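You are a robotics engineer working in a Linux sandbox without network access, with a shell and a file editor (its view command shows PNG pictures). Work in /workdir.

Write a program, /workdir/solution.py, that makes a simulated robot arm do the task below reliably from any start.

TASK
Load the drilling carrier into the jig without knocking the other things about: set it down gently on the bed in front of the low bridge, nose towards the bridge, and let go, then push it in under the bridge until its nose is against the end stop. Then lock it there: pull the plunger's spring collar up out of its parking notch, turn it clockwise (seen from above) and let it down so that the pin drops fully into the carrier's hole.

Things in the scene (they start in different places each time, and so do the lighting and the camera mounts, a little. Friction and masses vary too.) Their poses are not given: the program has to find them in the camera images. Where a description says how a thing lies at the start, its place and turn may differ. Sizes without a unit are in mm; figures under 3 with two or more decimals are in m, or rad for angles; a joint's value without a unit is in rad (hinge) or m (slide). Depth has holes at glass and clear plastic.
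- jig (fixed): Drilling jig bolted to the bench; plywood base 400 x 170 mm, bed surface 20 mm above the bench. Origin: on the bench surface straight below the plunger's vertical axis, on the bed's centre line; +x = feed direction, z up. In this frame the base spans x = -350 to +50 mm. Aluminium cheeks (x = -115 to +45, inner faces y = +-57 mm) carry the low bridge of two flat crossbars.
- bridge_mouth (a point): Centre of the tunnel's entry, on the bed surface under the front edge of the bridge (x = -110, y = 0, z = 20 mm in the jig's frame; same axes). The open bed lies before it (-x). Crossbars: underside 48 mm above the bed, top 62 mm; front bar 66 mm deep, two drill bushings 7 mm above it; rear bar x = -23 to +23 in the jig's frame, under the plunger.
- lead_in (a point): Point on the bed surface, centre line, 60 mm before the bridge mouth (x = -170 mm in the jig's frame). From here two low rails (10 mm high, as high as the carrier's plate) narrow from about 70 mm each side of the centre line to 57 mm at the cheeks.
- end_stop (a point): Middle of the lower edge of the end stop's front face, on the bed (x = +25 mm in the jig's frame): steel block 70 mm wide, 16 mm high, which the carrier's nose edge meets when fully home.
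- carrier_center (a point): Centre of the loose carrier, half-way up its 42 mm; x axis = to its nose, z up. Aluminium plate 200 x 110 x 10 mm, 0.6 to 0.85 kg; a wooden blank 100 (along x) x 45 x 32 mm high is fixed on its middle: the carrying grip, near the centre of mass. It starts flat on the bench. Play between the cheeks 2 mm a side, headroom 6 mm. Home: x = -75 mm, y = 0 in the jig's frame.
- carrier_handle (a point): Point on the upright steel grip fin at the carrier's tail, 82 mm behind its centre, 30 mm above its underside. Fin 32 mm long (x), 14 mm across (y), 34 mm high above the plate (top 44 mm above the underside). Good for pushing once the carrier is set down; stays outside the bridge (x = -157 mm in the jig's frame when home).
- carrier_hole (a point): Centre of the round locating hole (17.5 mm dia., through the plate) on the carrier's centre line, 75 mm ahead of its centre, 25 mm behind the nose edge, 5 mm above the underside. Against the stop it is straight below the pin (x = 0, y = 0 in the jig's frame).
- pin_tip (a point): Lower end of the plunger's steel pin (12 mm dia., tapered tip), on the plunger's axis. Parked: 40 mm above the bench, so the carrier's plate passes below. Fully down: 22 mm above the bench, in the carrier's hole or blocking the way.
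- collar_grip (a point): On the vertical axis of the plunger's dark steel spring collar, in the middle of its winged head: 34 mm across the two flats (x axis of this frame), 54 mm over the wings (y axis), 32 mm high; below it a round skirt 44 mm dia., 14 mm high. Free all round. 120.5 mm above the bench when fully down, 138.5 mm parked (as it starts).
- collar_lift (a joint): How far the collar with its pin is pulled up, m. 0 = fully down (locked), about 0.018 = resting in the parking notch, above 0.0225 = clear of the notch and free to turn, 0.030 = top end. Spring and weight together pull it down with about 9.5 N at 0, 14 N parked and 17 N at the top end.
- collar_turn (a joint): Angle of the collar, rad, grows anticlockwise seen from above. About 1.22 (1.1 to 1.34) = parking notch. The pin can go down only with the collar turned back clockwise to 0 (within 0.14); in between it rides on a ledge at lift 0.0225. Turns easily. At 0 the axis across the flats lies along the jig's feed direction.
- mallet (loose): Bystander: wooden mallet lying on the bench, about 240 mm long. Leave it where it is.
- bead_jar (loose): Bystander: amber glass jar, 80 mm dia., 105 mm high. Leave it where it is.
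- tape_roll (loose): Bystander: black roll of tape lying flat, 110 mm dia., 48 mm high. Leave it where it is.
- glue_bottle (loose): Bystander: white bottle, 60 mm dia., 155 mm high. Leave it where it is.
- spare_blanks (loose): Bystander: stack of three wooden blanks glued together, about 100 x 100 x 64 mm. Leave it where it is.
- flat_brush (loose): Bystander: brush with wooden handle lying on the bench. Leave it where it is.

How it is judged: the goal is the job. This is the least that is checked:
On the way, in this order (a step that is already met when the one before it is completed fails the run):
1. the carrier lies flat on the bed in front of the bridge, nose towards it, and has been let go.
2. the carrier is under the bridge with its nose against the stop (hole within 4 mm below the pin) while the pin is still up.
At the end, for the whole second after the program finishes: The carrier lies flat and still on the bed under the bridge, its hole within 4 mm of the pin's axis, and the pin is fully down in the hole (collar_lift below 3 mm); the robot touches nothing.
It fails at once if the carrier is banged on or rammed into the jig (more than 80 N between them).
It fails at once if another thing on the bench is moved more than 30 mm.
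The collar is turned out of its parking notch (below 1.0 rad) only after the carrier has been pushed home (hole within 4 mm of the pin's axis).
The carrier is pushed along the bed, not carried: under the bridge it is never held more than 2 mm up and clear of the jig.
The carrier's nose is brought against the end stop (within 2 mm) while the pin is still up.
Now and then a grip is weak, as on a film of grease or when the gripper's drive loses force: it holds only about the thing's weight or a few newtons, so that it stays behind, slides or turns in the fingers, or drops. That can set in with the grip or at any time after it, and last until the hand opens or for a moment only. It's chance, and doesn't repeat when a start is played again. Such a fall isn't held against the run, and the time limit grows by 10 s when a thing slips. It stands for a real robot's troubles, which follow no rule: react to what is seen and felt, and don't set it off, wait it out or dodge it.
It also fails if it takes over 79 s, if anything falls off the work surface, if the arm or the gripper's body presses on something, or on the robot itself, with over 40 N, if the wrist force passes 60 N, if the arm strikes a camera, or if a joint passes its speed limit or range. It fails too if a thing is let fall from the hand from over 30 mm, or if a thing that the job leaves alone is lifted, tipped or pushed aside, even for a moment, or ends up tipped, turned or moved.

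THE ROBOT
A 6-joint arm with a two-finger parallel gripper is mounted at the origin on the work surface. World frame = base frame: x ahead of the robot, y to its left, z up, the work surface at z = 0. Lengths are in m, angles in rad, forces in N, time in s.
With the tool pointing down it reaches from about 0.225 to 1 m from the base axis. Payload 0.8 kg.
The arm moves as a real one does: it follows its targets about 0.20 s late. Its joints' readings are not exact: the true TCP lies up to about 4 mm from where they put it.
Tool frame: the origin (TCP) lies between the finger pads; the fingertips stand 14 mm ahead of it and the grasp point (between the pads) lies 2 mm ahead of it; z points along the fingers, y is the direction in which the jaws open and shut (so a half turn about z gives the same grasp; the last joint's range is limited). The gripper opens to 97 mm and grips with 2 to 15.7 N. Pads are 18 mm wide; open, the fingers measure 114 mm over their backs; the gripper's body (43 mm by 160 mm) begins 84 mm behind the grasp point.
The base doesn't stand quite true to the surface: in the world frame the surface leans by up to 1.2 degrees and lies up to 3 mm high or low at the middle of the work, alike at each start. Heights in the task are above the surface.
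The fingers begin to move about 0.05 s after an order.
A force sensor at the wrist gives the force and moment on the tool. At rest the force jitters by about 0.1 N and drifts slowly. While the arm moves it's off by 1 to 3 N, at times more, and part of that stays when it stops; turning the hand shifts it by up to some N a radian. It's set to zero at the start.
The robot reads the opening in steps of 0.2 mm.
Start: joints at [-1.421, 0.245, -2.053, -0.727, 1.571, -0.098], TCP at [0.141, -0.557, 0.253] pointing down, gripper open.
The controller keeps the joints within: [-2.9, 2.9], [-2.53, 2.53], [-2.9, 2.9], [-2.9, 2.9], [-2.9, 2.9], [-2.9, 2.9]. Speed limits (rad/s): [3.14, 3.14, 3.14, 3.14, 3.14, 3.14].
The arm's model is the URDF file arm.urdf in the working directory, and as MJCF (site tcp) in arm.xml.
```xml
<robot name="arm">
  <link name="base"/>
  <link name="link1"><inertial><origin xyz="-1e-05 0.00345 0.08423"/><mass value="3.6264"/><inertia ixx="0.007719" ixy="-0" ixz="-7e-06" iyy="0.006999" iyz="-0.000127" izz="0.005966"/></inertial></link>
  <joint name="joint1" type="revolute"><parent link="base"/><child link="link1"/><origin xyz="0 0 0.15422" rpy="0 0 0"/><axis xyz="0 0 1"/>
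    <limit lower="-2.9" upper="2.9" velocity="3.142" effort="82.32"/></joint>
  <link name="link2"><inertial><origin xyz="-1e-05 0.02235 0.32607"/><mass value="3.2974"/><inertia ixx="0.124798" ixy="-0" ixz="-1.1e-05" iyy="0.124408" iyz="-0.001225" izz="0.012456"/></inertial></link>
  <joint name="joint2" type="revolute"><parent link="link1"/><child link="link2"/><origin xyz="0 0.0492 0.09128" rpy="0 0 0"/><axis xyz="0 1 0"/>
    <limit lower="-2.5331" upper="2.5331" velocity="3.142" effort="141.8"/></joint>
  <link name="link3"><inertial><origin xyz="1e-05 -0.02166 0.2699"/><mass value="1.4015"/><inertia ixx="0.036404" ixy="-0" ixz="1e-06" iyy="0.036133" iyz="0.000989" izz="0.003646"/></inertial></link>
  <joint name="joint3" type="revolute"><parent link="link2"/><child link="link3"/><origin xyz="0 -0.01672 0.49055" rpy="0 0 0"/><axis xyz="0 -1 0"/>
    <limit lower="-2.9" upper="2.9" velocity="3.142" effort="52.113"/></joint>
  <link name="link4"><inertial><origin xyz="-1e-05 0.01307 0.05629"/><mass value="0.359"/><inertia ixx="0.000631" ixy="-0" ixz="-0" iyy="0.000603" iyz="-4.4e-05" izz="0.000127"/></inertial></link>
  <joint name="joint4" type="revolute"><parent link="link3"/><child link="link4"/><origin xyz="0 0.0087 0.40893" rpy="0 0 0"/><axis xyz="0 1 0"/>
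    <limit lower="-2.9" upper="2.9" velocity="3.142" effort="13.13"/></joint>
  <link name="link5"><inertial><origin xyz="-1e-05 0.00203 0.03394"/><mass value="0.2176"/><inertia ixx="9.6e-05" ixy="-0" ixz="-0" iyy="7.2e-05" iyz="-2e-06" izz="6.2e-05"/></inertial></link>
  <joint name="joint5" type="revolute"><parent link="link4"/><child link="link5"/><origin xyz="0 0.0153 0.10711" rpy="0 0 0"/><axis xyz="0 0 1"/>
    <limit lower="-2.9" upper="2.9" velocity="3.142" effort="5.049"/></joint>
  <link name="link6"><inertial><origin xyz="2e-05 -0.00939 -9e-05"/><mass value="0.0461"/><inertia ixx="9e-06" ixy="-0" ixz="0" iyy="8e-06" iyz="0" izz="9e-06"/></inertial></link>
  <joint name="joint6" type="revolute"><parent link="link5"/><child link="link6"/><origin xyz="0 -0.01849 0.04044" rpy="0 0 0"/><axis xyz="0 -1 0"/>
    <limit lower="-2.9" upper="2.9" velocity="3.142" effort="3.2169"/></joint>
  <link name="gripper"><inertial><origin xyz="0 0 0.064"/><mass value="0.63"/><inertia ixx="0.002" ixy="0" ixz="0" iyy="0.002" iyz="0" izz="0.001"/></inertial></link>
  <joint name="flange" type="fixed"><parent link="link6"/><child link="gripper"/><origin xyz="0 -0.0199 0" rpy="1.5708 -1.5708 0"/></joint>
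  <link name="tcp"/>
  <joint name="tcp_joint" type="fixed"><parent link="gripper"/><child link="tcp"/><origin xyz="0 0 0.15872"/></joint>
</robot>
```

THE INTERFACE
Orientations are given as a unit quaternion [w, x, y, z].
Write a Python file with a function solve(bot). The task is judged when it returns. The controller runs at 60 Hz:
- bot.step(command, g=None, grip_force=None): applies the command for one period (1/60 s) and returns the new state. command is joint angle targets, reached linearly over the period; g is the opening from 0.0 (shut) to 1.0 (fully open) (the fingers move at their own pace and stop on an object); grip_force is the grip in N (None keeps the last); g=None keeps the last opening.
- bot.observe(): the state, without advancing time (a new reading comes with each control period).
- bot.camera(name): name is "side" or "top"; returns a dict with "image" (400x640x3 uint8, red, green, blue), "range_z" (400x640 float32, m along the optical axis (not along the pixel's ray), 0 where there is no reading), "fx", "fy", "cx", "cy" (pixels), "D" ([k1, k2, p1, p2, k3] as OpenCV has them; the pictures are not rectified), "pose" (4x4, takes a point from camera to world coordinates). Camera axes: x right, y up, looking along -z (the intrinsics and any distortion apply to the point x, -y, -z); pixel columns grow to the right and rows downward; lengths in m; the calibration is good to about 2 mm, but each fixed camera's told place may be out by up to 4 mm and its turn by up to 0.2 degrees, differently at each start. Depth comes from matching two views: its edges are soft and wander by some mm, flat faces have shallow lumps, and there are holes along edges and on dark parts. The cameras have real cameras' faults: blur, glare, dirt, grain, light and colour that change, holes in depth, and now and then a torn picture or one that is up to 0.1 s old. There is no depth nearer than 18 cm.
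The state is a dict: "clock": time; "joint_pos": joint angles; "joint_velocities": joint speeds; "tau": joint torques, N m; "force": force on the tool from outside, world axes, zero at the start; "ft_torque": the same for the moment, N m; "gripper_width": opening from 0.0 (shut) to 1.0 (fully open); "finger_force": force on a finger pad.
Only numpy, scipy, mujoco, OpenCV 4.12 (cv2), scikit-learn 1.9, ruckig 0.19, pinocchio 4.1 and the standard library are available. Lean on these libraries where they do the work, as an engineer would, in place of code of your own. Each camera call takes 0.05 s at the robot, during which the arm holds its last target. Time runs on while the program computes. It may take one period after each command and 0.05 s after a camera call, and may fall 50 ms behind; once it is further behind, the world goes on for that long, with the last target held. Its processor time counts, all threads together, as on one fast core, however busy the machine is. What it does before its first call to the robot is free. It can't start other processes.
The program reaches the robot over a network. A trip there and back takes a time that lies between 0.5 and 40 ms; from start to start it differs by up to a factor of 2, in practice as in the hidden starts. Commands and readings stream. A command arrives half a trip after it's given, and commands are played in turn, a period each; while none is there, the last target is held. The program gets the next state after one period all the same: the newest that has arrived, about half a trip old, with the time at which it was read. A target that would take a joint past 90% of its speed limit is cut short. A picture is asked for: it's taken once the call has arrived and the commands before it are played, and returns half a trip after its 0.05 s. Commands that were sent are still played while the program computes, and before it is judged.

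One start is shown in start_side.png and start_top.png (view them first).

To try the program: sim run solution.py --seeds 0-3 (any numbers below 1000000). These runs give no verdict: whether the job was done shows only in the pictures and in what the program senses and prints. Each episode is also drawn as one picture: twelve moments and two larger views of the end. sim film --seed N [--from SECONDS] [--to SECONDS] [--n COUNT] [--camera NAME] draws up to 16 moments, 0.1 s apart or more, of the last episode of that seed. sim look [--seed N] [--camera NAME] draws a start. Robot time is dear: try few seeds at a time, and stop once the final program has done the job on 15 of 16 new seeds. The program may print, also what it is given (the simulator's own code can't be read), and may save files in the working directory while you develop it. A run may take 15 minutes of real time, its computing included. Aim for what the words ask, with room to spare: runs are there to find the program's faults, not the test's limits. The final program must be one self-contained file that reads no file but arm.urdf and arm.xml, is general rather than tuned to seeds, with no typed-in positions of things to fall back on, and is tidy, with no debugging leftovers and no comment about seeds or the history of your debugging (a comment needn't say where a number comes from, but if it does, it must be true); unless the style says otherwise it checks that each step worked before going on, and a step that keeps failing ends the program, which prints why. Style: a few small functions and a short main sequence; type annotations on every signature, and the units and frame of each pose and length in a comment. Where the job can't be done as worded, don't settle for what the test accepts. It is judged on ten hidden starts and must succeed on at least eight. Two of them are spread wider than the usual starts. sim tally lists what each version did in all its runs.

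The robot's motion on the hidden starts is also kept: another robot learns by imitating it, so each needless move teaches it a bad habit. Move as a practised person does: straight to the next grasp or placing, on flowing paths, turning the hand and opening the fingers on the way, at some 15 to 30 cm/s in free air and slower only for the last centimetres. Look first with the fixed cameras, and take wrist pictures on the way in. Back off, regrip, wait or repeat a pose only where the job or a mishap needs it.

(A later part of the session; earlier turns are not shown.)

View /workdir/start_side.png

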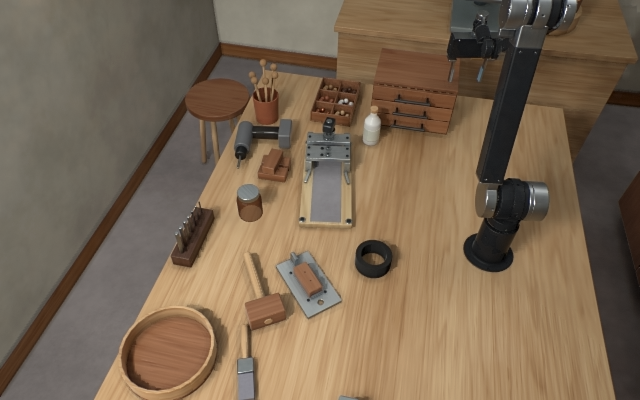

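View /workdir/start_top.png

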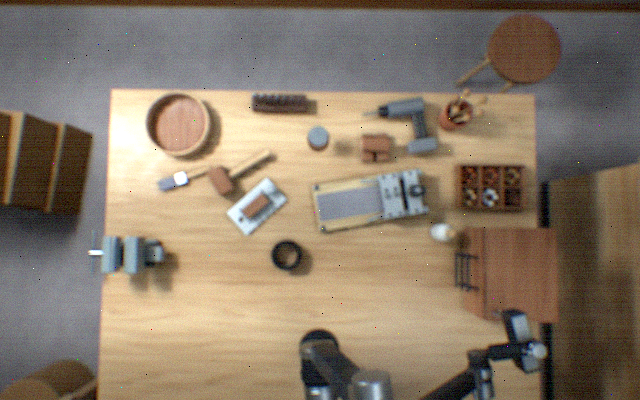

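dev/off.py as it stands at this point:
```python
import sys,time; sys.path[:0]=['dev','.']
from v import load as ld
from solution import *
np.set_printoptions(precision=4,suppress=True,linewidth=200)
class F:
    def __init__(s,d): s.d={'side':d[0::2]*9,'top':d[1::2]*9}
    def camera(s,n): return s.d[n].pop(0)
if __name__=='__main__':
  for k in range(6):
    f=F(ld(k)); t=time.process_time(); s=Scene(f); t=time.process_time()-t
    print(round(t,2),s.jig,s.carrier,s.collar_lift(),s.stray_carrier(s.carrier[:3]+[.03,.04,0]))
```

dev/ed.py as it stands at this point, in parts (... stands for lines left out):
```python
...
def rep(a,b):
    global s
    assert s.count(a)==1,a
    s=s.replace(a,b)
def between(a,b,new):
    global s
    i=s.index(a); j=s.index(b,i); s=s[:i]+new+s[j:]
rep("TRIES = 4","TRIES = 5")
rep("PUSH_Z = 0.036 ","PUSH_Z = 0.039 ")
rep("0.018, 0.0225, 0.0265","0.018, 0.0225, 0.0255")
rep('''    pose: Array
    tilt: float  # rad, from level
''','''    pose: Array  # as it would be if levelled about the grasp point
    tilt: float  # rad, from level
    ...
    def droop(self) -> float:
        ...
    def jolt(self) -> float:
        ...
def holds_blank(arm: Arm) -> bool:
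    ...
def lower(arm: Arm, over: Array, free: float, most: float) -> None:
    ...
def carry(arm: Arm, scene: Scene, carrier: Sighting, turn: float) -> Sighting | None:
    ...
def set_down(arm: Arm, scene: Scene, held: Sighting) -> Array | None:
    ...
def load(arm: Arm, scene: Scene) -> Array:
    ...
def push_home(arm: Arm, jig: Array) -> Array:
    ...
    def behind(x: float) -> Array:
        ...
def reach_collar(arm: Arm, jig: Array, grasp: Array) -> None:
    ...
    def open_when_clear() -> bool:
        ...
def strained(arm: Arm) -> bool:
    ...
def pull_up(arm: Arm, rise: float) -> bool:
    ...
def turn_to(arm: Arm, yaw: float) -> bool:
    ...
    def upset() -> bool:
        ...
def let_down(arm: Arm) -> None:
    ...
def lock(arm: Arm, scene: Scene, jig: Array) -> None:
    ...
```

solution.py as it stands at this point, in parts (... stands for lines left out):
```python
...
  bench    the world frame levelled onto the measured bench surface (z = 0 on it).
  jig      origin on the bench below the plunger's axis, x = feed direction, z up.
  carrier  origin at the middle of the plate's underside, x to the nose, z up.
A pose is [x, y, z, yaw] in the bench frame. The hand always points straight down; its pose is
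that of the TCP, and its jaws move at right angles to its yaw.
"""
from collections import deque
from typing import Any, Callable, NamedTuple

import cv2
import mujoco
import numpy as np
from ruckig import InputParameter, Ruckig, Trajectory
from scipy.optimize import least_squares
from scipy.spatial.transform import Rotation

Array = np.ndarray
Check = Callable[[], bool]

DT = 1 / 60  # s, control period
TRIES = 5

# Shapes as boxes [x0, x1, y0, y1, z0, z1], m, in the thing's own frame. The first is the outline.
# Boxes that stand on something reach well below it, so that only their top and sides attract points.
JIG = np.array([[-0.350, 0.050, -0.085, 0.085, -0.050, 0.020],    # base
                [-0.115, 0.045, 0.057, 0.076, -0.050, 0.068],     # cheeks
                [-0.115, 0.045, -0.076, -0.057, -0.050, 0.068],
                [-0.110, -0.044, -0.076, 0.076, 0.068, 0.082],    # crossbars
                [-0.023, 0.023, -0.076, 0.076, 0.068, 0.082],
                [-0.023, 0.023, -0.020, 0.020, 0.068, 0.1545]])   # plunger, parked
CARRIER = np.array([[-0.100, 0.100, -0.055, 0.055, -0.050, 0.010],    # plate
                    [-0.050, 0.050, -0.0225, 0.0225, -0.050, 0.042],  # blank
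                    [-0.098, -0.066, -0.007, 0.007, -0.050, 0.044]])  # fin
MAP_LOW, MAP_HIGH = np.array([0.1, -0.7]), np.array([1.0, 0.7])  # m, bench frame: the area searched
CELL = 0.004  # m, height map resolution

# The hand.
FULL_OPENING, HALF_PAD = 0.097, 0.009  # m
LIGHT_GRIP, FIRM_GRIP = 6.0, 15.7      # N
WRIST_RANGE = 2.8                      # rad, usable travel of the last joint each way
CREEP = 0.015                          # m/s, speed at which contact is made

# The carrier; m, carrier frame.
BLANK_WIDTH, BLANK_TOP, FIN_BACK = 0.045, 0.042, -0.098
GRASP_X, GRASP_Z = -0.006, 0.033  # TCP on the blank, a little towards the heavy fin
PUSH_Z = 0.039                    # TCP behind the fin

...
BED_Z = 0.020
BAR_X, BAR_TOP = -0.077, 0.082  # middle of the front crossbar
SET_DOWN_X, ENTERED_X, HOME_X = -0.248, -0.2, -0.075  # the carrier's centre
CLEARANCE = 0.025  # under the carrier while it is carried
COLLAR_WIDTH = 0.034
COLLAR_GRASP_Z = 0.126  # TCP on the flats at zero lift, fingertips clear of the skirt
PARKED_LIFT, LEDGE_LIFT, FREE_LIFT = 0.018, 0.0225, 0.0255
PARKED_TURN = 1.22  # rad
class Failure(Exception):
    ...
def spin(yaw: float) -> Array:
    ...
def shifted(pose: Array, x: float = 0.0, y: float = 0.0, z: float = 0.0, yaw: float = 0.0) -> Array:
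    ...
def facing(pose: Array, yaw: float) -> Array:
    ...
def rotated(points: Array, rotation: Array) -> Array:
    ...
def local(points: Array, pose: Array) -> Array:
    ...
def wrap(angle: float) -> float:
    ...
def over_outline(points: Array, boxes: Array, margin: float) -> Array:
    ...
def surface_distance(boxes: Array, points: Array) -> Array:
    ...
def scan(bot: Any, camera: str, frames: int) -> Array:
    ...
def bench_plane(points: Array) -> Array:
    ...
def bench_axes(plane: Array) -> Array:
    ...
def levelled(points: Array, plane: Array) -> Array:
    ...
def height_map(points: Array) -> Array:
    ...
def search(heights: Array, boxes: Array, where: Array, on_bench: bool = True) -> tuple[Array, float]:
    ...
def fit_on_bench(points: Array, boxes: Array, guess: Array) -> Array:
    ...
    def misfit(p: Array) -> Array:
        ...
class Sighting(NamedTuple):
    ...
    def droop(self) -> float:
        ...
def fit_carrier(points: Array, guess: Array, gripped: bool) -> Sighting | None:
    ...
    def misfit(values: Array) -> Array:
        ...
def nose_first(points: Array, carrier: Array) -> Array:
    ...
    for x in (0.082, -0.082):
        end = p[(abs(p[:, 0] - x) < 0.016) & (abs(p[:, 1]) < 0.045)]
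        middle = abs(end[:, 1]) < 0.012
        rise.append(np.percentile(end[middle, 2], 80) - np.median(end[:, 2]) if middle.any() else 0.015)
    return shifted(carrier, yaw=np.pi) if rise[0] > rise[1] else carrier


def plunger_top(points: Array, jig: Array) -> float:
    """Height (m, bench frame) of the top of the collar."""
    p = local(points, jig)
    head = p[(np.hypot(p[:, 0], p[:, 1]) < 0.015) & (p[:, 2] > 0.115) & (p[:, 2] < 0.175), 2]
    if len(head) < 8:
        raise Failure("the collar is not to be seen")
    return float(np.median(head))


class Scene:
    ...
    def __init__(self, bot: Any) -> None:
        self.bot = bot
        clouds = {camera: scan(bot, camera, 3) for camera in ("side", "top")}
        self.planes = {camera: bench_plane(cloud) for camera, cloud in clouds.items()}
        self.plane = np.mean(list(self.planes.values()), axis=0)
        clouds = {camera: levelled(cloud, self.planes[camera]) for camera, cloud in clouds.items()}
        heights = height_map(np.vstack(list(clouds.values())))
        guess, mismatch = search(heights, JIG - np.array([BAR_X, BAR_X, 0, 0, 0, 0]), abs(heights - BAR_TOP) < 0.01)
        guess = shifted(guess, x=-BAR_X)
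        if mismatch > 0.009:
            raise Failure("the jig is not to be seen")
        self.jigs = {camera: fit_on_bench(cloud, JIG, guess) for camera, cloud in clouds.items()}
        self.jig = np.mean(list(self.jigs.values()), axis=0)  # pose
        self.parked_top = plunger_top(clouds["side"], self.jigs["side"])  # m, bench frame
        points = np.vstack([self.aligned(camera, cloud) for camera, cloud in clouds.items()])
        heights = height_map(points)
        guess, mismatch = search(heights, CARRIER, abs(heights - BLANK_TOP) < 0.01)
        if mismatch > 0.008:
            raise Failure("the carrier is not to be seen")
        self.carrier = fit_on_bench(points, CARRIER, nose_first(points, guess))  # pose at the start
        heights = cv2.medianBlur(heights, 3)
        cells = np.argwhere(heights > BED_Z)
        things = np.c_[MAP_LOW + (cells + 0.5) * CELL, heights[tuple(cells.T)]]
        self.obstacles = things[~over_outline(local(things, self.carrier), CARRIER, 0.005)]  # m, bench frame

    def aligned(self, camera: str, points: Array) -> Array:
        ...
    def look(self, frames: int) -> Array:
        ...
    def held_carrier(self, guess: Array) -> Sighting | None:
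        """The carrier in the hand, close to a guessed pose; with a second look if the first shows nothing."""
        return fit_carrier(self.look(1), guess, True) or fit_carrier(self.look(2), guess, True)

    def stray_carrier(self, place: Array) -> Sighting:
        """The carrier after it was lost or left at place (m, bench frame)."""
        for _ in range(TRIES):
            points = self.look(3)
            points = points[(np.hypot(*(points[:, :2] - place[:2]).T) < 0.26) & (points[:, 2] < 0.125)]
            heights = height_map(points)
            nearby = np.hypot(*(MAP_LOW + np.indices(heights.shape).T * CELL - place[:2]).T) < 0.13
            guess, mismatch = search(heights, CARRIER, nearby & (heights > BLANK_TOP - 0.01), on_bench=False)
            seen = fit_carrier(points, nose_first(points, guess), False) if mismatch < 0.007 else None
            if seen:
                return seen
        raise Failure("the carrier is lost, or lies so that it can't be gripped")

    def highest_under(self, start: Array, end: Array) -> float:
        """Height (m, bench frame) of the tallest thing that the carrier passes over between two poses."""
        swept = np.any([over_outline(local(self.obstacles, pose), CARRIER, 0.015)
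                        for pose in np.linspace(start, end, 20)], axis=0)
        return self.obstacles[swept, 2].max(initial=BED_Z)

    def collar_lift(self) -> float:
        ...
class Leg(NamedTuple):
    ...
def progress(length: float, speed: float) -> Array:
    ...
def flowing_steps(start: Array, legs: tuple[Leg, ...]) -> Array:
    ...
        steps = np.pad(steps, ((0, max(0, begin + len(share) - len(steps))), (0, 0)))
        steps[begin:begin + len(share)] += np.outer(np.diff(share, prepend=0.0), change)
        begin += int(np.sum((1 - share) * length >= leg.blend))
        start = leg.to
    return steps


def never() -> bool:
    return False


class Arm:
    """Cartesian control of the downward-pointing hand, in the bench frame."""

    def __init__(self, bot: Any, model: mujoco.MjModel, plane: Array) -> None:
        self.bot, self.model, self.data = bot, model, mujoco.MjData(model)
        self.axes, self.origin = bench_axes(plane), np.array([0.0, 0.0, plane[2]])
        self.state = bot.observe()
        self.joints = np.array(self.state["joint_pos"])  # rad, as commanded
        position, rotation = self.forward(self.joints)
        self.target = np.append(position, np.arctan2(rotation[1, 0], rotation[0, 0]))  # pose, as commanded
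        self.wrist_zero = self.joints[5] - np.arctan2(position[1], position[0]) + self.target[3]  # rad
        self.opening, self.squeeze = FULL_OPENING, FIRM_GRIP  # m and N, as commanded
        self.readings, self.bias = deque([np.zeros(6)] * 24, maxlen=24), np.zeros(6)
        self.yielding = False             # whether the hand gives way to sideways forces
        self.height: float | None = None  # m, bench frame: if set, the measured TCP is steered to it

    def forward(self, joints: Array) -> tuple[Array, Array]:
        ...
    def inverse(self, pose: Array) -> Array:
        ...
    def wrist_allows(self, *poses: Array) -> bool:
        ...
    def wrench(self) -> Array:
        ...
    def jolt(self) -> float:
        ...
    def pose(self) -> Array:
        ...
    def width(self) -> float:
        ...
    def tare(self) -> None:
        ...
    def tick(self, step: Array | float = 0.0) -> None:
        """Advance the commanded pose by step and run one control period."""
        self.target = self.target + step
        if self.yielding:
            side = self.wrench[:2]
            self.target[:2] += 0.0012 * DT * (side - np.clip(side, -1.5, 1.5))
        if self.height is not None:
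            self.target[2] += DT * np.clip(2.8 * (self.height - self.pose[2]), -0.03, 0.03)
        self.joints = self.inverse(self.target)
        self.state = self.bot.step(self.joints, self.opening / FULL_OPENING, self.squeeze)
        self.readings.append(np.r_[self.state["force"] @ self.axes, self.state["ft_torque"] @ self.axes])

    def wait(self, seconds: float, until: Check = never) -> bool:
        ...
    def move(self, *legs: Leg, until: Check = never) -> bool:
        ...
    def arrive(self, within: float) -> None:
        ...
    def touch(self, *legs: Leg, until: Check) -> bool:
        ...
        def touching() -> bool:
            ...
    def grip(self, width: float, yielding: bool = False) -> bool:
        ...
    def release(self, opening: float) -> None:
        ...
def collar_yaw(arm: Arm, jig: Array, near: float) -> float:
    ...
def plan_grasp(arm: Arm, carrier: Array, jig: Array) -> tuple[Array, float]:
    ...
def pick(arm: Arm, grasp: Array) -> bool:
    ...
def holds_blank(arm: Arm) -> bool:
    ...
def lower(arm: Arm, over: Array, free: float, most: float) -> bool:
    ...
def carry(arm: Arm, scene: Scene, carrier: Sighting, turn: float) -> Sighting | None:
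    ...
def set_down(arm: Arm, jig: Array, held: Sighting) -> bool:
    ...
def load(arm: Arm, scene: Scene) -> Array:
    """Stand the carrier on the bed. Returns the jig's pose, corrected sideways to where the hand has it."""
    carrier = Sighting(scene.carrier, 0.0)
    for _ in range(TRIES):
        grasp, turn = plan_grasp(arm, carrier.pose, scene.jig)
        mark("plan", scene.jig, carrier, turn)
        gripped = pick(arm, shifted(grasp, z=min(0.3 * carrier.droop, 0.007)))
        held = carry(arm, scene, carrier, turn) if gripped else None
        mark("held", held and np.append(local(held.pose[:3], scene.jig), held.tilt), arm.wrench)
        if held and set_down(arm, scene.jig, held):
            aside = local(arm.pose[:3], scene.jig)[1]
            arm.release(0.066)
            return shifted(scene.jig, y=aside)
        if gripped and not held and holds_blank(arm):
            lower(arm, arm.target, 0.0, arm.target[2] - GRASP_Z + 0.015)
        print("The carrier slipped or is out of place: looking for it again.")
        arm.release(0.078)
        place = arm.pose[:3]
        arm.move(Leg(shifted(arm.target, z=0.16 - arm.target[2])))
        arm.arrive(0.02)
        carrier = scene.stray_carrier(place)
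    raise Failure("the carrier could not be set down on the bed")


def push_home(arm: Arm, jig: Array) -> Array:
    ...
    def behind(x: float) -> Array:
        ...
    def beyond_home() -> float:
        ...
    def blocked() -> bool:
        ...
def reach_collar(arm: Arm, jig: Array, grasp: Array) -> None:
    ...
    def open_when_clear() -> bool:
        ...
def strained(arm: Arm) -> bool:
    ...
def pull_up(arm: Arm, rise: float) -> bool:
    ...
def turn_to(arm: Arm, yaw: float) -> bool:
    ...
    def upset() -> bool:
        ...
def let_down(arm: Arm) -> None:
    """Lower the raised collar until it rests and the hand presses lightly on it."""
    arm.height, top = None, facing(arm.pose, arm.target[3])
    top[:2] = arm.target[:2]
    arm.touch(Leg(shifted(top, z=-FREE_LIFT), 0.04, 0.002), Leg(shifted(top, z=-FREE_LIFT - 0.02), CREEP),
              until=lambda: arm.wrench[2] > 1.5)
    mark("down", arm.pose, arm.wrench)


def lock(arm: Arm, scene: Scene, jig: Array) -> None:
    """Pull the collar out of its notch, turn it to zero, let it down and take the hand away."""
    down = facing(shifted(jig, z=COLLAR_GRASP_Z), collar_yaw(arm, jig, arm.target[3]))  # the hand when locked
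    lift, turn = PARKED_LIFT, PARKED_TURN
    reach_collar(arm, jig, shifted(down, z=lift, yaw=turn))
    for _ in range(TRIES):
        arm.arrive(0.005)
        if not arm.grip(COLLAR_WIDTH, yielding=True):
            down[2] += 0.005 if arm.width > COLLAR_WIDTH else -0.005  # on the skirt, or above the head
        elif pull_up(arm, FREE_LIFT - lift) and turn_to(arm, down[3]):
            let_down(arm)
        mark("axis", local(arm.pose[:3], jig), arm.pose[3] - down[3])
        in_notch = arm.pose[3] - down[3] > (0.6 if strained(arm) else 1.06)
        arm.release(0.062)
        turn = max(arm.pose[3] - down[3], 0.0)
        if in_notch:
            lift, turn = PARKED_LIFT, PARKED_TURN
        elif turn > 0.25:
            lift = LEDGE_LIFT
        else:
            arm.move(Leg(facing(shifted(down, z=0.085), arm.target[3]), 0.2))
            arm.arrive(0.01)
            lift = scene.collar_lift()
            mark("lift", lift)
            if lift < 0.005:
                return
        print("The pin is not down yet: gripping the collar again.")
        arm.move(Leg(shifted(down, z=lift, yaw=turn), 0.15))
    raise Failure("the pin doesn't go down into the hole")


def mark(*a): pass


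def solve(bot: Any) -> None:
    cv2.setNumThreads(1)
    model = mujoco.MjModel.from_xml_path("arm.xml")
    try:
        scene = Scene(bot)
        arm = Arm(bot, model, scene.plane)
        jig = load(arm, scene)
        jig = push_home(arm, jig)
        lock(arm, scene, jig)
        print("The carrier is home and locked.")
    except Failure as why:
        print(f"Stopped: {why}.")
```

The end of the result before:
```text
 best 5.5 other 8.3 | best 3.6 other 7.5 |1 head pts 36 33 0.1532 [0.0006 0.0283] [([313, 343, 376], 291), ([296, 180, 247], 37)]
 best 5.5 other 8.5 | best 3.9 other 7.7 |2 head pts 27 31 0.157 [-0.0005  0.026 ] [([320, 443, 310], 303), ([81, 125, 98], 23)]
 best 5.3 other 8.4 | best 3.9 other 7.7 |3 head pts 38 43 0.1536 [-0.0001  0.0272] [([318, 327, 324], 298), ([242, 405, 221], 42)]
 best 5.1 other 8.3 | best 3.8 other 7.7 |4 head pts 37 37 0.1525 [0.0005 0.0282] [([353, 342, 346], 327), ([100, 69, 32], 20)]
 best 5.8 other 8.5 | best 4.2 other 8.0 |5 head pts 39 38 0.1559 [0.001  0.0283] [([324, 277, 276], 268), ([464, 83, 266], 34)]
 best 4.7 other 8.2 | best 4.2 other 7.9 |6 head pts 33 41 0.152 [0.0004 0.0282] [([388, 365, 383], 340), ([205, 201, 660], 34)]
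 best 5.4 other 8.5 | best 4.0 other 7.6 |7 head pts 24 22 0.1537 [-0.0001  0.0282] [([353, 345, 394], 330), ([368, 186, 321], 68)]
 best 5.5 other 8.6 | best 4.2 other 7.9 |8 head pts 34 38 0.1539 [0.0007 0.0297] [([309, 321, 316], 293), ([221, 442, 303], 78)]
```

```bash
cd /workdir; cp solution.py dev/solution_marks.py; cat > dev/ed5.py <<'E'
import re
exec(open('dev/ed.py').read().split('rep("TRIES')[0])
rep("def mark(*a): pass\n\n\n","")
s=re.sub(r'(?m)^ *mark\(.*\n','',s)
rep("Callable, NamedTuple","Callable, NamedTuple, TypeVar")
rep("Check = Callable[[], bool]\n","Check = Callable[[], bool]\nSeen = TypeVar(\"Seen\")\n")
rep("mismatch > 0.008","mismatch > 0.007"); rep("mismatch > 0.009","mismatch > 0.008")
rep('''def scan(''','''def keep_looking(look: Callable[[], Seen]) -> Seen:
    """The result of look(), taking new pictures for a few tries if it fails."""
    for _ in range(TRIES - 1):
        try:
            return look()
        except Failure as why:
            print(f"Looking again: {why}.")
    return look()


def scan(''')
between("        for _ in range(TRIES):\n            points = self.look(3)","    def highest_under",'''        points = self.look(3)
        points = points[(np.hypot(*(points[:, :2] - place[:2]).T) < 0.26) & (points[:, 2] < LOOK_Z - 0.035)]
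        heights = height_map(points)
        nearby = np.hypot(*(MAP_LOW + np.indices(heights.shape).T * CELL - place[:2]).T) < 0.13
        guess, mismatch = search(heights, CARRIER, nearby & (heights > BLANK_TOP - 0.01), on_bench=False)
        seen = fit_carrier(points, nose_first(points, guess), gripped=False) if mismatch < 0.007 else None
        if seen is None:
            raise Failure("the carrier is lost, or lies so that it can't be gripped")
        return seen

''')
rep("fit_carrier(self.look(1), guess, True) or fit_carrier(self.look(2), guess, True)","fit_carrier(self.look(1), guess, gripped=True) or fit_carrier(self.look(2), guess, gripped=True)")
rep("CREEP = 0.015 ","LOOK_Z = 0.16                          # m, bench frame: TCP height that frees the view of the carrier\nCREEP = 0.015 ")
rep("z=0.16 - arm","z=LOOK_Z - arm")
rep("carrier = scene.stray_carrier(place)","carrier = keep_looking(lambda: scene.stray_carrier(place))")
rep("lift = scene.collar_lift()","lift = keep_looking(scene.collar_lift)")
rep("scene = Scene(bot)","scene = keep_looking(lambda: Scene(bot))")
rep('''    arm.height, top = None, facing(arm.pose, arm.target[3])
    top[:2] = arm.target[:2]
''','''    arm.height = None
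    top = shifted(arm.target, z=arm.pose[2] - arm.target[2])
''')
rep('''jig: Array) -> None:
    """Pull the collar out of its notch, turn it to zero, let it down and take the hand away."""''','''jig: Array) -> float:
    """Pull the collar out of its notch, turn it to zero, let it down and leave it. Returns its lift (m) as seen."""''')
rep("                return\n","                return lift\n")
rep('''        lock(arm, scene, jig)
        print("The carrier is home and locked.")''','''        lift = lock(arm, scene, jig)
        print(f"The carrier is home and locked; the collar is seen {lift * 1000:+.1f} mm from fully down.")''')
rep('''def never() -> bool:
''','''def never() -> bool:
    """The check of a move that runs to its end."""
''')
rep('''def solve(bot: Any) -> None:
''','''def solve(bot: Any) -> None:
    """Look, load the carrier, push it home and lock it."""
''')
rep('''        self.yielding = False             # whether''','''        self.yielding = False             # whether''')
rep("maxlen=24), np.zeros(6)","maxlen=24), np.zeros(6)  # N and N m, bench axes")
rep('''        if self.height is not None:
''','''        if self.height is not None:  # joint friction swallows several mm of a small vertical move
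''')
open('solution.py','w').write(s)
E
python dev/ed5.py; sed -n '/^class Scene/,/^# -.*moving/p;/^# -.*loading/,$p' solution.py; awk 'length>120' solution.py; wc -l solution.py; OPENBLAS_NUM_THREADS=1 python dev/off.py | cut -c1-150
```

```bash
cd /workdir; sim run solution.py --seeds 100-105
```

```text
class Scene:
    """What the two fixed cameras show, brought into agreement on the bench and the jig."""

    def __init__(self, bot: Any) -> None:
        self.bot = bot
        clouds = {camera: scan(bot, camera, 3) for camera in ("side", "top")}
        self.planes = {camera: bench_plane(cloud) for camera, cloud in clouds.items()}
        self.plane = np.mean(list(self.planes.values()), axis=0)
        clouds = {camera: levelled(cloud, self.planes[camera]) for camera, cloud in clouds.items()}
        heights = height_map(np.vstack(list(clouds.values())))
        guess, mismatch = search(heights, JIG - np.array([BAR_X, BAR_X, 0, 0, 0, 0]), abs(heights - BAR_TOP) < 0.01)
        guess = shifted(guess, x=-BAR_X)
        if mismatch > 0.008:
            raise Failure("the jig is not to be seen")
        self.jigs = {camera: fit_on_bench(cloud, JIG, guess) for camera, cloud in clouds.items()}
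        self.jig = np.mean(list(self.jigs.values()), axis=0)  # pose
        self.parked_top = plunger_top(clouds["side"], self.jigs["side"])  # m, bench frame
        points = np.vstack([self.aligned(camera, cloud) for camera, cloud in clouds.items()])
        heights = height_map(points)
        guess, mismatch = search(heights, CARRIER, abs(heights - BLANK_TOP) < 0.01)
        if mismatch > 0.007:
            raise Failure("the carrier is not to be seen")
        self.carrier = fit_on_bench(points, CARRIER, nose_first(points, guess))  # pose at the start
        heights = cv2.medianBlur(heights, 3)
        cells = np.argwhere(heights > BED_Z)
        things = np.c_[MAP_LOW + (cells + 0.5) * CELL, heights[tuple(cells.T)]]
        self.obstacles = things[~over_outline(local(things, self.carrier), CARRIER, 0.005)]  # m, bench frame

    def aligned(self, camera: str, points: Array) -> Array:
        """One camera's levelled points (m), moved so that its jig lies on the common one."""
        return rotated(local(points, self.jigs[camera]), spin(self.jig[3])) + self.jig[:3]

    def look(self, frames: int) -> Array:
        """Fresh points (m, bench frame) from the side camera, which sees under the hand."""
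        return self.aligned("side", levelled(scan(self.bot, "side", frames), self.planes["side"]))

    def held_carrier(self, guess: Array) -> Sighting | None:
        """The carrier in the hand, close to a guessed pose; with a second look if the first shows nothing."""
        return fit_carrier(self.look(1), guess, gripped=True) or fit_carrier(self.look(2), guess, gripped=True)

    def stray_carrier(self, place: Array) -> Sighting:
        """The carrier after it was lost or left at place (m, bench frame)."""
        points = self.look(3)
        points = points[(np.hypot(*(points[:, :2] - place[:2]).T) < 0.26) & (points[:, 2] < LOOK_Z - 0.035)]
        heights = height_map(points)
        nearby = np.hypot(*(MAP_LOW + np.indices(heights.shape).T * CELL - place[:2]).T) < 0.13
        guess, mismatch = search(heights, CARRIER, nearby & (heights > BLANK_TOP - 0.01), on_bench=False)
        seen = fit_carrier(points, nose_first(points, guess), gripped=False) if mismatch < 0.007 else None
        if seen is None:
            raise Failure("the carrier is lost, or lies so that it can't be gripped")
        return seen

    def highest_under(self, start: Array, end: Array) -> float:
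        """Height (m, bench frame) of the tallest thing that the carrier passes over between two poses."""
        swept = np.any([over_outline(local(self.obstacles, pose), CARRIER, 0.015)
                        for pose in np.linspace(start, end, 20)], axis=0)
        return self.obstacles[swept, 2].max(initial=BED_Z)

    def collar_lift(self) -> float:
        """How far the collar now stands above its lowest place (m)."""
        return PARKED_LIFT + plunger_top(self.look(3), self.jig) - self.parked_top


# ---------------------------------------------------------------- moving
# ---------------------------------------------------------------- loading the carrier

def collar_yaw(arm: Arm, jig: Array, near: float) -> float:
    """The hand's yaw (rad) on the flats at zero turn, such that gripping them parked is closest to near."""
    yaws = [yaw for yaw in jig[3] + np.pi / 2 + np.pi * np.arange(-6, 7)
            if arm.wrist_allows(facing(jig, yaw), facing(jig, yaw + PARKED_TURN))]
    return min(yaws, key=lambda yaw: abs(yaw + PARKED_TURN - near))


def plan_grasp(arm: Arm, carrier: Array, jig: Array) -> tuple[Array, float]:
    """The hand's pose on the blank and the turn (rad) into line with the jig, for least wrist travel."""
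    options = []
    for half_turns in range(-6, 7):
        grasp = shifted(carrier, x=GRASP_X, z=GRASP_Z, yaw=half_turns * np.pi)
        for turn in wrap(jig[3] - carrier[3]) + np.array([-2 * np.pi, 0.0, 2 * np.pi]):
            yaw = grasp[3] + turn
            push = [facing(shifted(jig, x=x + FIN_BACK), yaw) for x in (SET_DOWN_X - 0.03, HOME_X)]
            if arm.wrist_allows(grasp, *push):
                to_collar = collar_yaw(arm, jig, yaw) + PARKED_TURN - yaw
                options.append((0.5 * abs(grasp[3] - arm.target[3]) + 2 * abs(turn) + abs(to_collar), grasp, turn))
    return min(options, key=lambda option: option[0])[1:]


def pick(arm: Arm, grasp: Array) -> bool:
    """Come down on the blank from above and grip it at the grasp pose."""
    arm.opening = 0.078
    arm.move(Leg(shifted(grasp, z=0.11), blend=0.07), Leg(grasp, 0.18))
    arm.arrive(0.008)
    return arm.grip(BLANK_WIDTH)


def holds_blank(arm: Arm) -> bool:
    """Whether the blank is still between the closing fingers."""
    return arm.width > BLANK_WIDTH - 0.006


def lower(arm: Arm, over: Array, free: float, most: float) -> bool:
    """Lower the hand from the pose over, briskly for free (m), at most most (m); whether the carrier stands."""
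    return arm.touch(Leg(shifted(over, z=-max(free, 0.0)), 0.08, 0.004), Leg(shifted(over, z=-most), CREEP),
                     until=lambda: arm.wrench[2] > 1.0 or not holds_blank(arm)) and holds_blank(arm)


def carry(arm: Arm, scene: Scene, carrier: Sighting, turn: float) -> Sighting | None:
    """Take the gripped carrier to just above the bed, turning it by turn (rad); how it then hangs, or None."""
    start, clearance = carrier.pose, CLEARANCE + carrier.droop
    goal = facing(shifted(scene.jig, x=SET_DOWN_X, z=BED_Z + clearance), start[3] + turn)
    hover = facing(shifted(goal, x=GRASP_X, z=GRASP_Z), arm.target[3] + turn)
    height = max(scene.highest_under(start, goal), start[2]) + clearance  # m, of the underside
    if arm.move(Leg(shifted(arm.target, z=height - start[2]), 0.15, 0.015),
                Leg(shifted(hover, z=height - goal[2]), 0.25, 0.02), Leg(hover, 0.15),
                until=lambda: not holds_blank(arm) or arm.jolt > 14):
        return None
    arm.arrive(0.007)
    return scene.held_carrier(goal) if holds_blank(arm) else None


def set_down(arm: Arm, jig: Array, held: Sighting) -> bool:
    """Line the held carrier up and stand it on the bed; whether it went all the way down."""
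    goal = shifted(jig, x=SET_DOWN_X, z=BED_Z)
    over = facing(arm.pose + [*(goal - held.pose)[:2], 0.0, 0.0], arm.target[3])
    drop = held.pose[2] - BED_Z
    stands = lower(arm, over, drop - held.droop - 0.004, drop + 0.018)
    return stands and over[2] - arm.pose[2] > drop - 0.008


def load(arm: Arm, scene: Scene) -> Array:
    """Stand the carrier on the bed. Returns the jig's pose, corrected sideways to where the hand has it."""
    carrier = Sighting(scene.carrier, 0.0)
    for _ in range(TRIES):
        grasp, turn = plan_grasp(arm, carrier.pose, scene.jig)
        gripped = pick(arm, shifted(grasp, z=min(0.3 * carrier.droop, 0.007)))
        held = carry(arm, scene, carrier, turn) if gripped else None
        if held and set_down(arm, scene.jig, held):
            aside = local(arm.pose[:3], scene.jig)[1]
            arm.release(0.066)
            return shifted(scene.jig, y=aside)
        if gripped and not held and holds_blank(arm):
            lower(arm, arm.target, 0.0, arm.target[2] - GRASP_Z + 0.015)
        print("The carrier slipped or is out of place: looking for it again.")
        arm.release(0.078)
        place = arm.pose[:3]
        arm.move(Leg(shifted(arm.target, z=LOOK_Z - arm.target[2])))
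        arm.arrive(0.02)
        carrier = keep_looking(lambda: scene.stray_carrier(place))
    raise Failure("the carrier could not be set down on the bed")


def push_home(arm: Arm, jig: Array) -> Array:
    """Push the fin with shut fingers until the stop is felt. Returns the jig's pose as touch has it."""
    yaw, ahead = arm.target[3], spin(jig[3])[:, 0]

    def behind(x: float) -> Array:
        """The hand's pose against the fin when the carrier's centre is at x (m, jig frame)."""
        return facing(shifted(jig, x=x + FIN_BACK - HALF_PAD, z=BED_Z + PUSH_Z), yaw)

    def beyond_home() -> float:
        return (arm.pose - behind(HOME_X))[:3] @ ahead  # m

    def blocked() -> bool:
        """Whether the push meets more than friction, allowing for a rub on the way in."""
        return -arm.wrench[:3] @ ahead > (14 if beyond_home() > -0.02 else 26)

    arm.move(Leg(shifted(arm.target, z=0.008), blend=0.008), Leg(behind(SET_DOWN_X - 0.02), 0.2))
    arm.opening = 0.0
    if not arm.wait(1.5, until=lambda: arm.width < 0.012):
        raise Failure("the fingers don't shut behind the fin")
    arm.tare()
    entering = [Leg(behind(ENTERED_X), 0.065, 0.004)]
    for _ in range(TRIES):
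        stopped = arm.touch(*entering, Leg(behind(HOME_X - 0.007), 0.13 if entering else 0.05, 0.004),
                            Leg(behind(HOME_X + 0.025), CREEP), until=blocked)
        beyond = beyond_home()
        if stopped and beyond > -0.014:
            return shifted(jig, x=beyond)
        if not stopped:
            raise Failure("no end stop was felt: the fingers have missed the fin")
        print(f"The carrier stuck {-beyond * 1000:.0f} mm before home: pushing again.")
        arm.move(Leg(behind(HOME_X + beyond - 0.015), 0.1))
        entering = []
    raise Failure("the carrier doesn't reach the end stop")


# ---------------------------------------------------------------- locking it

def reach_collar(arm: Arm, jig: Array, grasp: Array) -> None:
    """Leave the fin and bring the opening fingers along the wings to the grasp pose on the collar."""
    off = facing(shifted(facing(arm.pose, jig[3]), x=-0.014), arm.target[3])
    before = facing(shifted(facing(grasp, jig[3] + PARKED_TURN - np.pi / 2), x=-0.085, z=0.02), grasp[3])

    def open_when_clear() -> bool:
        if arm.pose[2] > off[2] + 0.005:
            arm.opening = 0.07
        return False

    arm.move(Leg(off, 0.1, 0.006), Leg(shifted(off, z=0.06), blend=0.03), Leg(before, blend=0.04), Leg(grasp, 0.16),
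             until=open_when_clear)


def strained(arm: Arm) -> bool:
    """Whether the collar resists more than its spring explains, as against the side of its notch."""
    return np.linalg.norm(arm.wrench[:3]) > 42 or abs(arm.wrench[5]) > 0.35


def pull_up(arm: Arm, rise: float) -> bool:
    """Take the spring's load and raise the collar by rise (m), as measured; whether it came along."""
    arm.height = arm.pose[2] + 0.01
    if not arm.wait(1.2, until=lambda: arm.wrench[2] < -7 or arm.pose[2] > arm.height - 0.004):
        return False
    arm.height = arm.pose[2] + rise
    arm.wait(2.0, until=lambda: arm.pose[2] > arm.height - 0.0015 or arm.wrench[2] > -5 or strained(arm))
    return arm.pose[2] > arm.height - 0.0015 and arm.wrench[2] < -7


def turn_to(arm: Arm, yaw: float) -> bool:
    """Turn the raised collar until the hand has this yaw (rad); whether it hung in the fingers all the way."""
    def upset() -> bool:
        return arm.wrench[2] > -6 or strained(arm)

    if not arm.move(Leg(facing(arm.target, yaw), 0.17), until=upset):
        arm.wait(0.6, until=lambda: upset() or abs(arm.pose[3] - yaw) < 0.06)
    return not upset()


def let_down(arm: Arm) -> None:
    """Lower the raised collar until it rests and the hand presses lightly on it."""
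    arm.height = None
    top = shifted(arm.target, z=arm.pose[2] - arm.target[2])
    arm.touch(Leg(shifted(top, z=-FREE_LIFT), 0.04, 0.002), Leg(shifted(top, z=-FREE_LIFT - 0.02), CREEP),
              until=lambda: arm.wrench[2] > 1.5)


def lock(arm: Arm, scene: Scene, jig: Array) -> float:
    """Pull the collar out of its notch, turn it to zero, let it down and leave it. Returns its lift (m) as seen."""
    down = facing(shifted(jig, z=COLLAR_GRASP_Z), collar_yaw(arm, jig, arm.target[3]))  # the hand when locked
    lift, turn = PARKED_LIFT, PARKED_TURN
    reach_collar(arm, jig, shifted(down, z=lift, yaw=turn))
    for _ in range(TRIES):
        arm.arrive(0.005)
        if not arm.grip(COLLAR_WIDTH, yielding=True):
            down[2] += 0.005 if arm.width > COLLAR_WIDTH else -0.005  # on the skirt, or above the head
        elif pull_up(arm, FREE_LIFT - lift) and turn_to(arm, down[3]):
            let_down(arm)
        in_notch = arm.pose[3] - down[3] > (0.6 if strained(arm) else 1.06)
        arm.release(0.062)
        turn = max(arm.pose[3] - down[3], 0.0)
        if in_notch:
            lift, turn = PARKED_LIFT, PARKED_TURN
        elif turn > 0.25:
            lift = LEDGE_LIFT
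        else:
            arm.move(Leg(facing(shifted(down, z=0.085), arm.target[3]), 0.2))
            arm.arrive(0.01)
            lift = keep_looking(scene.collar_lift)
            if lift < 0.005:
                return lift
        print("The pin is not down yet: gripping the collar again.")
        arm.move(Leg(shifted(down, z=lift, yaw=turn), 0.15))
    raise Failure("the pin doesn't go down into the hole")


def solve(bot: Any) -> None:
    """Look, load the carrier, push it home and lock it."""
    cv2.setNumThreads(1)
    model = mujoco.MjModel.from_xml_path("arm.xml")
    try:
        scene = keep_looking(lambda: Scene(bot))
        arm = Arm(bot, model, scene.plane)
        jig = load(arm, scene)
        jig = push_home(arm, jig)
        lift = lock(arm, scene, jig)
        print(f"The carrier is home and locked; the collar is seen {lift * 1000:+.1f} mm from fully down.")
    except Failure as why:
        print(f"Stopped: {why}.")
721 solution.py
0.47 [ 0.4682 -0.3058  0.      4.5002] [0.4839 0.4117 0.     5.6688] 0.01730727277729885 Sighting(pose=array([ 0.4819,  0.4115, -0.001 ,  5.6503]), ti
0.46 [ 0.5894 -0.2215  0.      4.8979] [0.476  0.3093 0.     0.8321] 0.01787526111977733 Sighting(pose=array([0.4765, 0.3096, 0.0003, 0.8412]), tilt=n
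0.54 [ 0.5512 -0.3418  0.      4.5317] [0.5211 0.3776 0.     3.0145] 0.01838747394270865 Sighting(pose=array([ 0.5215,  0.3758, -0.0005,  3.0476]), ti
0.43 [ 0.5622 -0.3358  0.      4.9074] [0.4802 0.267  0.     0.9893] 0.019376515655692678 Sighting(pose=array([ 0.4805,  0.2662, -0.0011,  0.9884]), t
0.49 [ 0.5538 -0.2637  0.      4.7964] [0.4176 0.3865 0.     0.4626] 0.018254844911341828 Sighting(pose=array([ 0.4171,  0.3861, -0.0003,  0.4497]), t
0.51 [ 0.5718 -0.2285  0.      4.589 ] [0.4311 0.39   0.     1.6729] 0.018283263434638014 Sighting(pose=array([0.4307, 0.3905, 0.0003, 1.668 ]), tilt=
```

```text
seed 100: ran (24.38 s, 0.12 s of it while the program computed)
  peaks (forces smoothed over 0.04 s; joint_speed as a share of its limit): {'wrist_N': 22.74, 'joint_speed': 0.32}
  printed:
    The carrier is home and locked; the collar is seen -0.9 mm from fully down.
seed 101: ran (25.72 s, 0.12 s of it while the program computed)
  peaks (forces smoothed over 0.04 s; joint_speed as a share of its limit): {'wrist_N': 26.44, 'joint_speed': 0.32}
  printed:
    The carrier slipped or is out of place: looking for it again.
    The carrier is home and locked; the collar is seen +2.1 mm from fully down.
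seed 102: ran (23.74 s, 0.1 s of it while the program computed)
  peaks (forces smoothed over 0.04 s; joint_speed as a share of its limit): {'wrist_N': 28.15, 'joint_speed': 0.6}
  printed:
    The carrier is home and locked; the collar is seen -2.2 mm from fully down.
seed 103: ran (24.22 s, 0.11 s of it while the program computed)
  peaks (forces smoothed over 0.04 s; joint_speed as a share of its limit): {'wrist_N': 30.29, 'joint_speed': 0.57}
  printed:
    The carrier is home and locked; the collar is seen -0.7 mm from fully down.
seed 104: ran (25.08 s, 0.17 s of it while the program computed)
  peaks (forces smoothed over 0.04 s; joint_speed as a share of its limit): {'wrist_N': 23.69, 'joint_speed': 0.36}
  printed:
    The carrier is home and locked; the collar is seen +2.9 mm from fully down.
seed 105: ran (23.15 s, 0.15 s of it while the program computed)
  peaks (forces smoothed over 0.04 s; joint_speed as a share of its limit): {'wrist_N': 25.95, 'joint_speed': 0.32}
  printed:
    The carrier is home and locked; the collar is seen -1.7 mm from fully down.
seed 100 drawn, picture: /workdir/pics/film_21_100.png
seed 101 drawn, picture: /workdir/pics/film_21_101.png
seed 102 drawn, picture: /workdir/pics/film_21_102.png
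seed 103 drawn, picture: /workdir/pics/film_21_103.png
seed 104 drawn, picture: /workdir/pics/film_21_104.png
seed 105 drawn, picture: /workdir/pics/film_21_105.png
6 run
```

View /workdir/pics/film_21_101.png

View /workdir/pics/film_21_104.png

```bash
cd /workdir; sim run solution.py --seeds 106-115; sim tally
```

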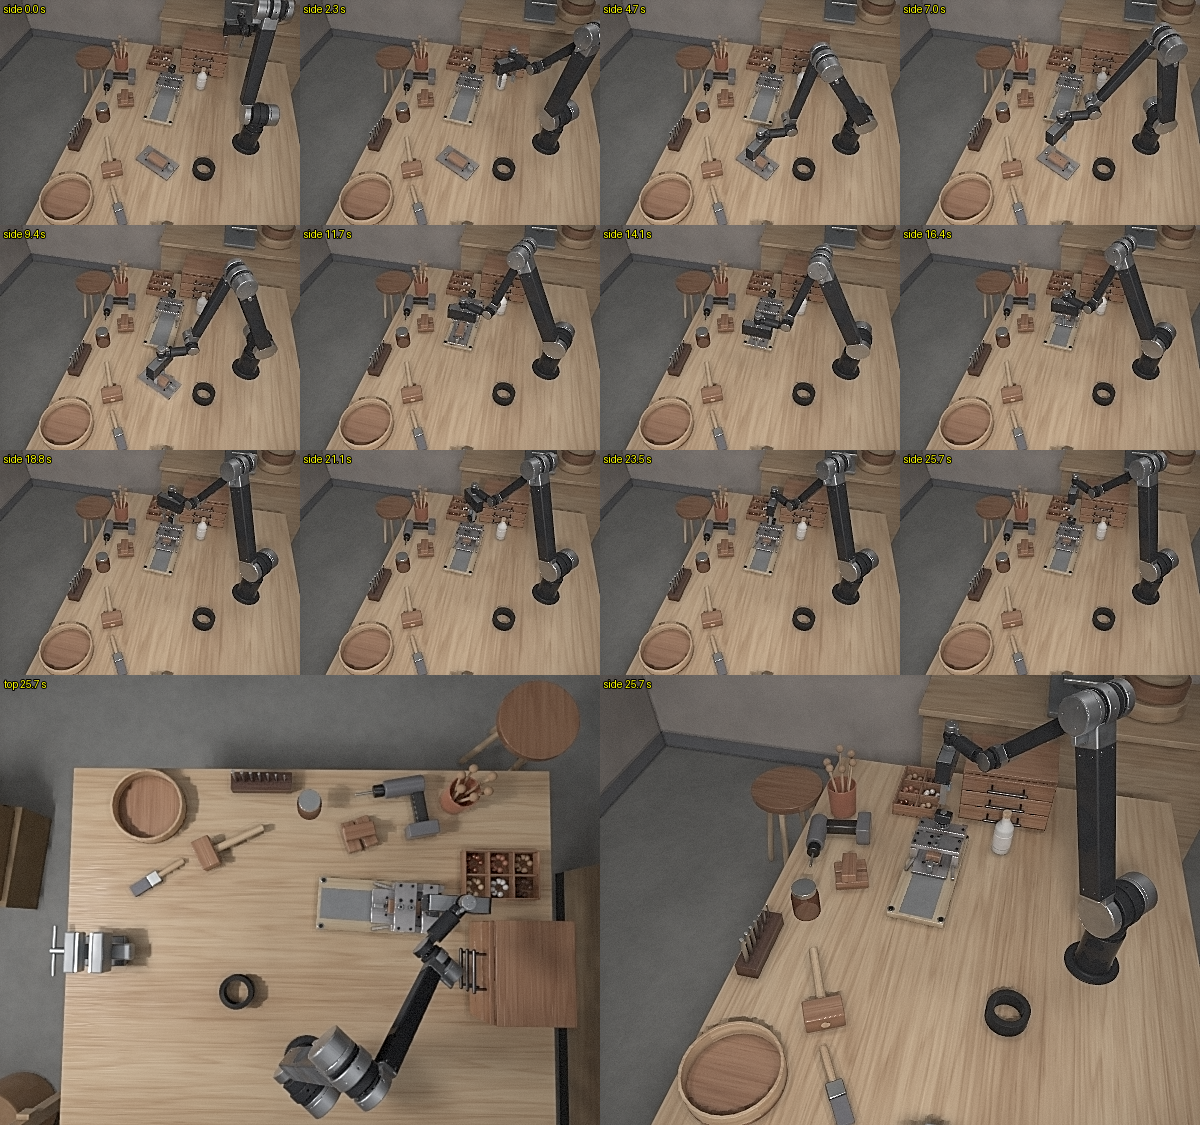

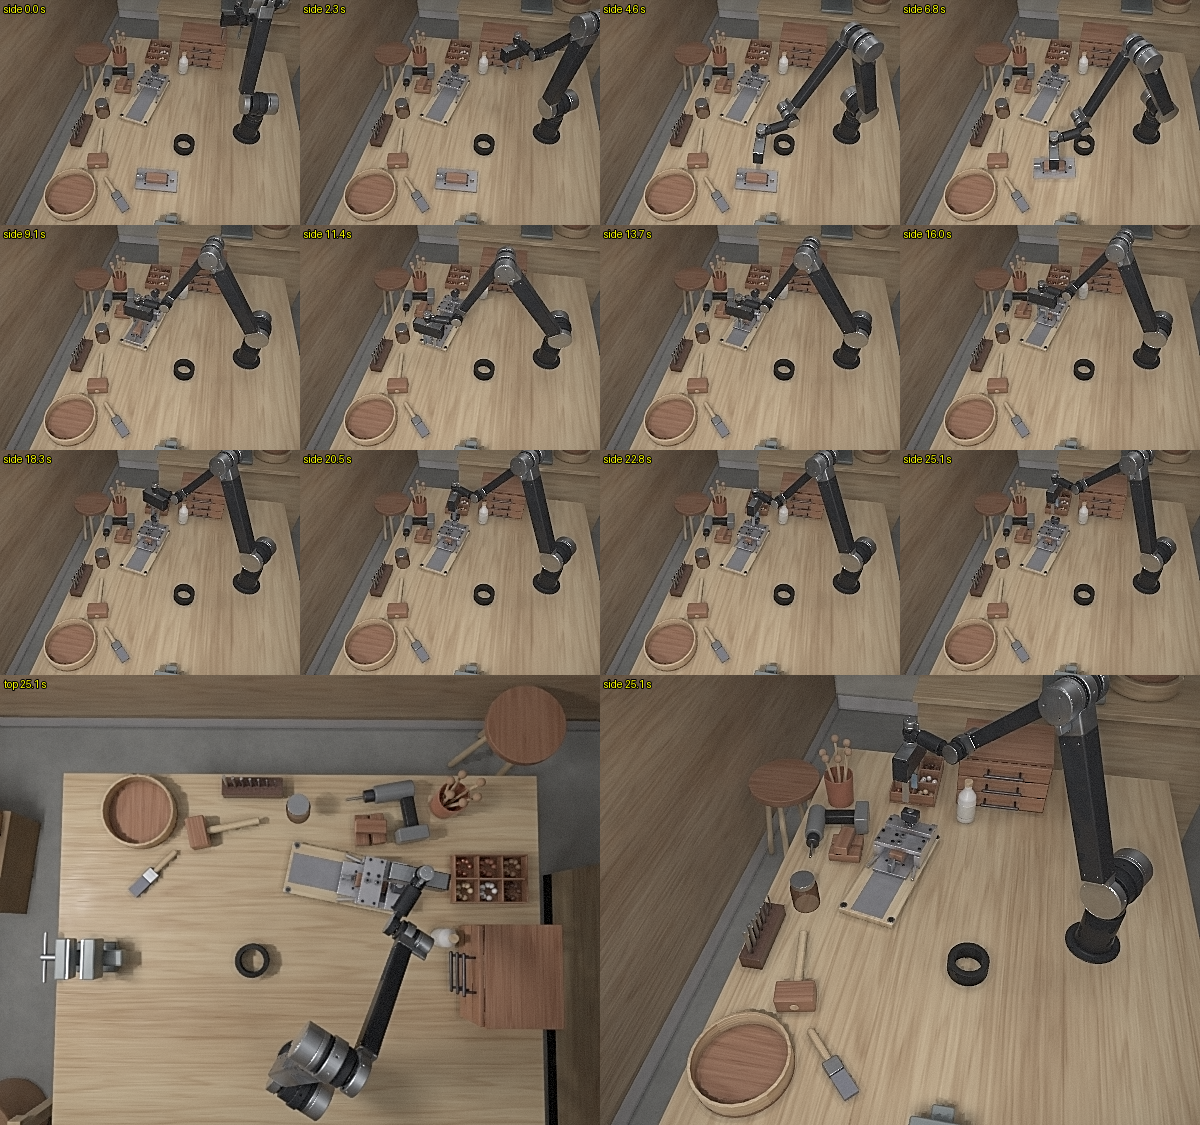

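```text
seed 106: ran (22.92 s, 0.13 s of it while the program computed)
  peaks (forces smoothed over 0.04 s; joint_speed as a share of its limit): {'wrist_N': 20.98, 'joint_speed': 0.32}
  printed:
    The carrier is home and locked; the collar is seen +1.5 mm from fully down.
seed 107: ran (24.24 s, 0.17 s of it while the program computed)
  peaks (forces smoothed over 0.04 s; joint_speed as a share of its limit): {'wrist_N': 28.24, 'joint_speed': 0.32}
  printed:
    The carrier is home and locked; the collar is seen -0.8 mm from fully down.
seed 108: ran (25.06 s, 0.09 s of it while the program computed)
  peaks (forces smoothed over 0.04 s; joint_speed as a share of its limit): {'wrist_N': 21.33, 'joint_speed': 0.37}
  printed:
    The carrier is home and locked; the collar is seen -3.9 mm from fully down.
seed 109: ran (23.29 s, 0.17 s of it while the program computed)
  peaks (forces smoothed over 0.04 s; joint_speed as a share of its limit): {'wrist_N': 23.69, 'joint_speed': 0.55}
  printed:
    The carrier is home and locked; the collar is seen -1.5 mm from fully down.
seed 110: ran (24.03 s, 0.12 s of it while the program computed)
  peaks (forces smoothed over 0.04 s; joint_speed as a share of its limit): {'wrist_N': 22.41, 'joint_speed': 0.35}
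  printed:
    The carrier is home and locked; the collar is seen -2.7 mm from fully down.
seed 111: ran (23.0 s, 0.13 s of it while the program computed)
  peaks (forces smoothed over 0.04 s; joint_speed as a share of its limit): {'wrist_N': 27.76, 'joint_speed': 0.38}
  printed:
    The carrier is home and locked; the collar is seen -0.5 mm from fully down.
seed 112: ran (23.64 s, 0.11 s of it while the program computed)
  peaks (forces smoothed over 0.04 s; joint_speed as a share of its limit): {'wrist_N': 28.67, 'joint_speed': 0.32}
  printed:
    The carrier is home and locked; the collar is seen +0.4 mm from fully down.
seed 113: ran (23.85 s, 0.12 s of it while the program computed)
  peaks (forces smoothed over 0.04 s; joint_speed as a share of its limit): {'wrist_N': 22.34, 'joint_speed': 0.37}
  printed:
    The carrier is home and locked; the collar is seen -3.5 mm from fully down.
seed 114: ran (22.78 s, 0.33 s of it while the program computed)
  peaks (forces smoothed over 0.04 s; joint_speed as a share of its limit): {'wrist_N': 21.61, 'joint_speed': 0.32}
  printed:
    The carrier is home and locked; the collar is seen -0.9 mm from fully down.
seed 115: ran (23.44 s, 0.12 s of it while the program computed)
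  peaks (forces smoothed over 0.04 s; joint_speed as a share of its limit): {'wrist_N': 26.35, 'joint_speed': 0.32}
  printed:
    The carrier is home and locked; the collar is seen -3.0 mm from fully down.
seed 106 drawn, picture: /workdir/pics/film_31_106.png
seed 107 drawn, picture: /workdir/pics/film_31_107.png
seed 108 drawn, picture: /workdir/pics/film_31_108.png
seed 109 drawn, picture: /workdir/pics/film_31_109.png
seed 110 drawn, picture: /workdir/pics/film_31_110.png
seed 111 drawn, picture: /workdir/pics/film_31_111.png
seed 112 drawn, picture: /workdir/pics/film_31_112.png
seed 113 drawn, picture: /workdir/pics/film_31_113.png
seed 114 drawn, picture: /workdir/pics/film_31_114.png
seed 115 drawn, picture: /workdir/pics/film_31_115.png
10 run
version 1, dev/grab.py: 6 runs, on seeds 0-5; peak wrist force 0 N, highest fall 0 mm, largest shift of a thing to be left alone 0 mm
version 2, dev/log.py: 1 runs, on seeds 0; peak wrist force 60 N, highest fall 0 mm, largest shift of a thing to be left alone 0 mm
version 3, dev/log.py: 6 runs, on seeds 0-5; peak wrist force 29 N, highest fall 0 mm, largest shift of a thing to be left alone 0 mm
version 4, dev/fault.py: 2 runs, on seeds 6-7; peak wrist force 25 N, highest fall 16 mm, largest shift of a thing to be left alone 0 mm
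version 5, solution.py as it stands: 16 runs, on seeds 100-115; peak wrist force 30 N, highest fall 0 mm, largest shift of a thing to be left alone 0 mm
```

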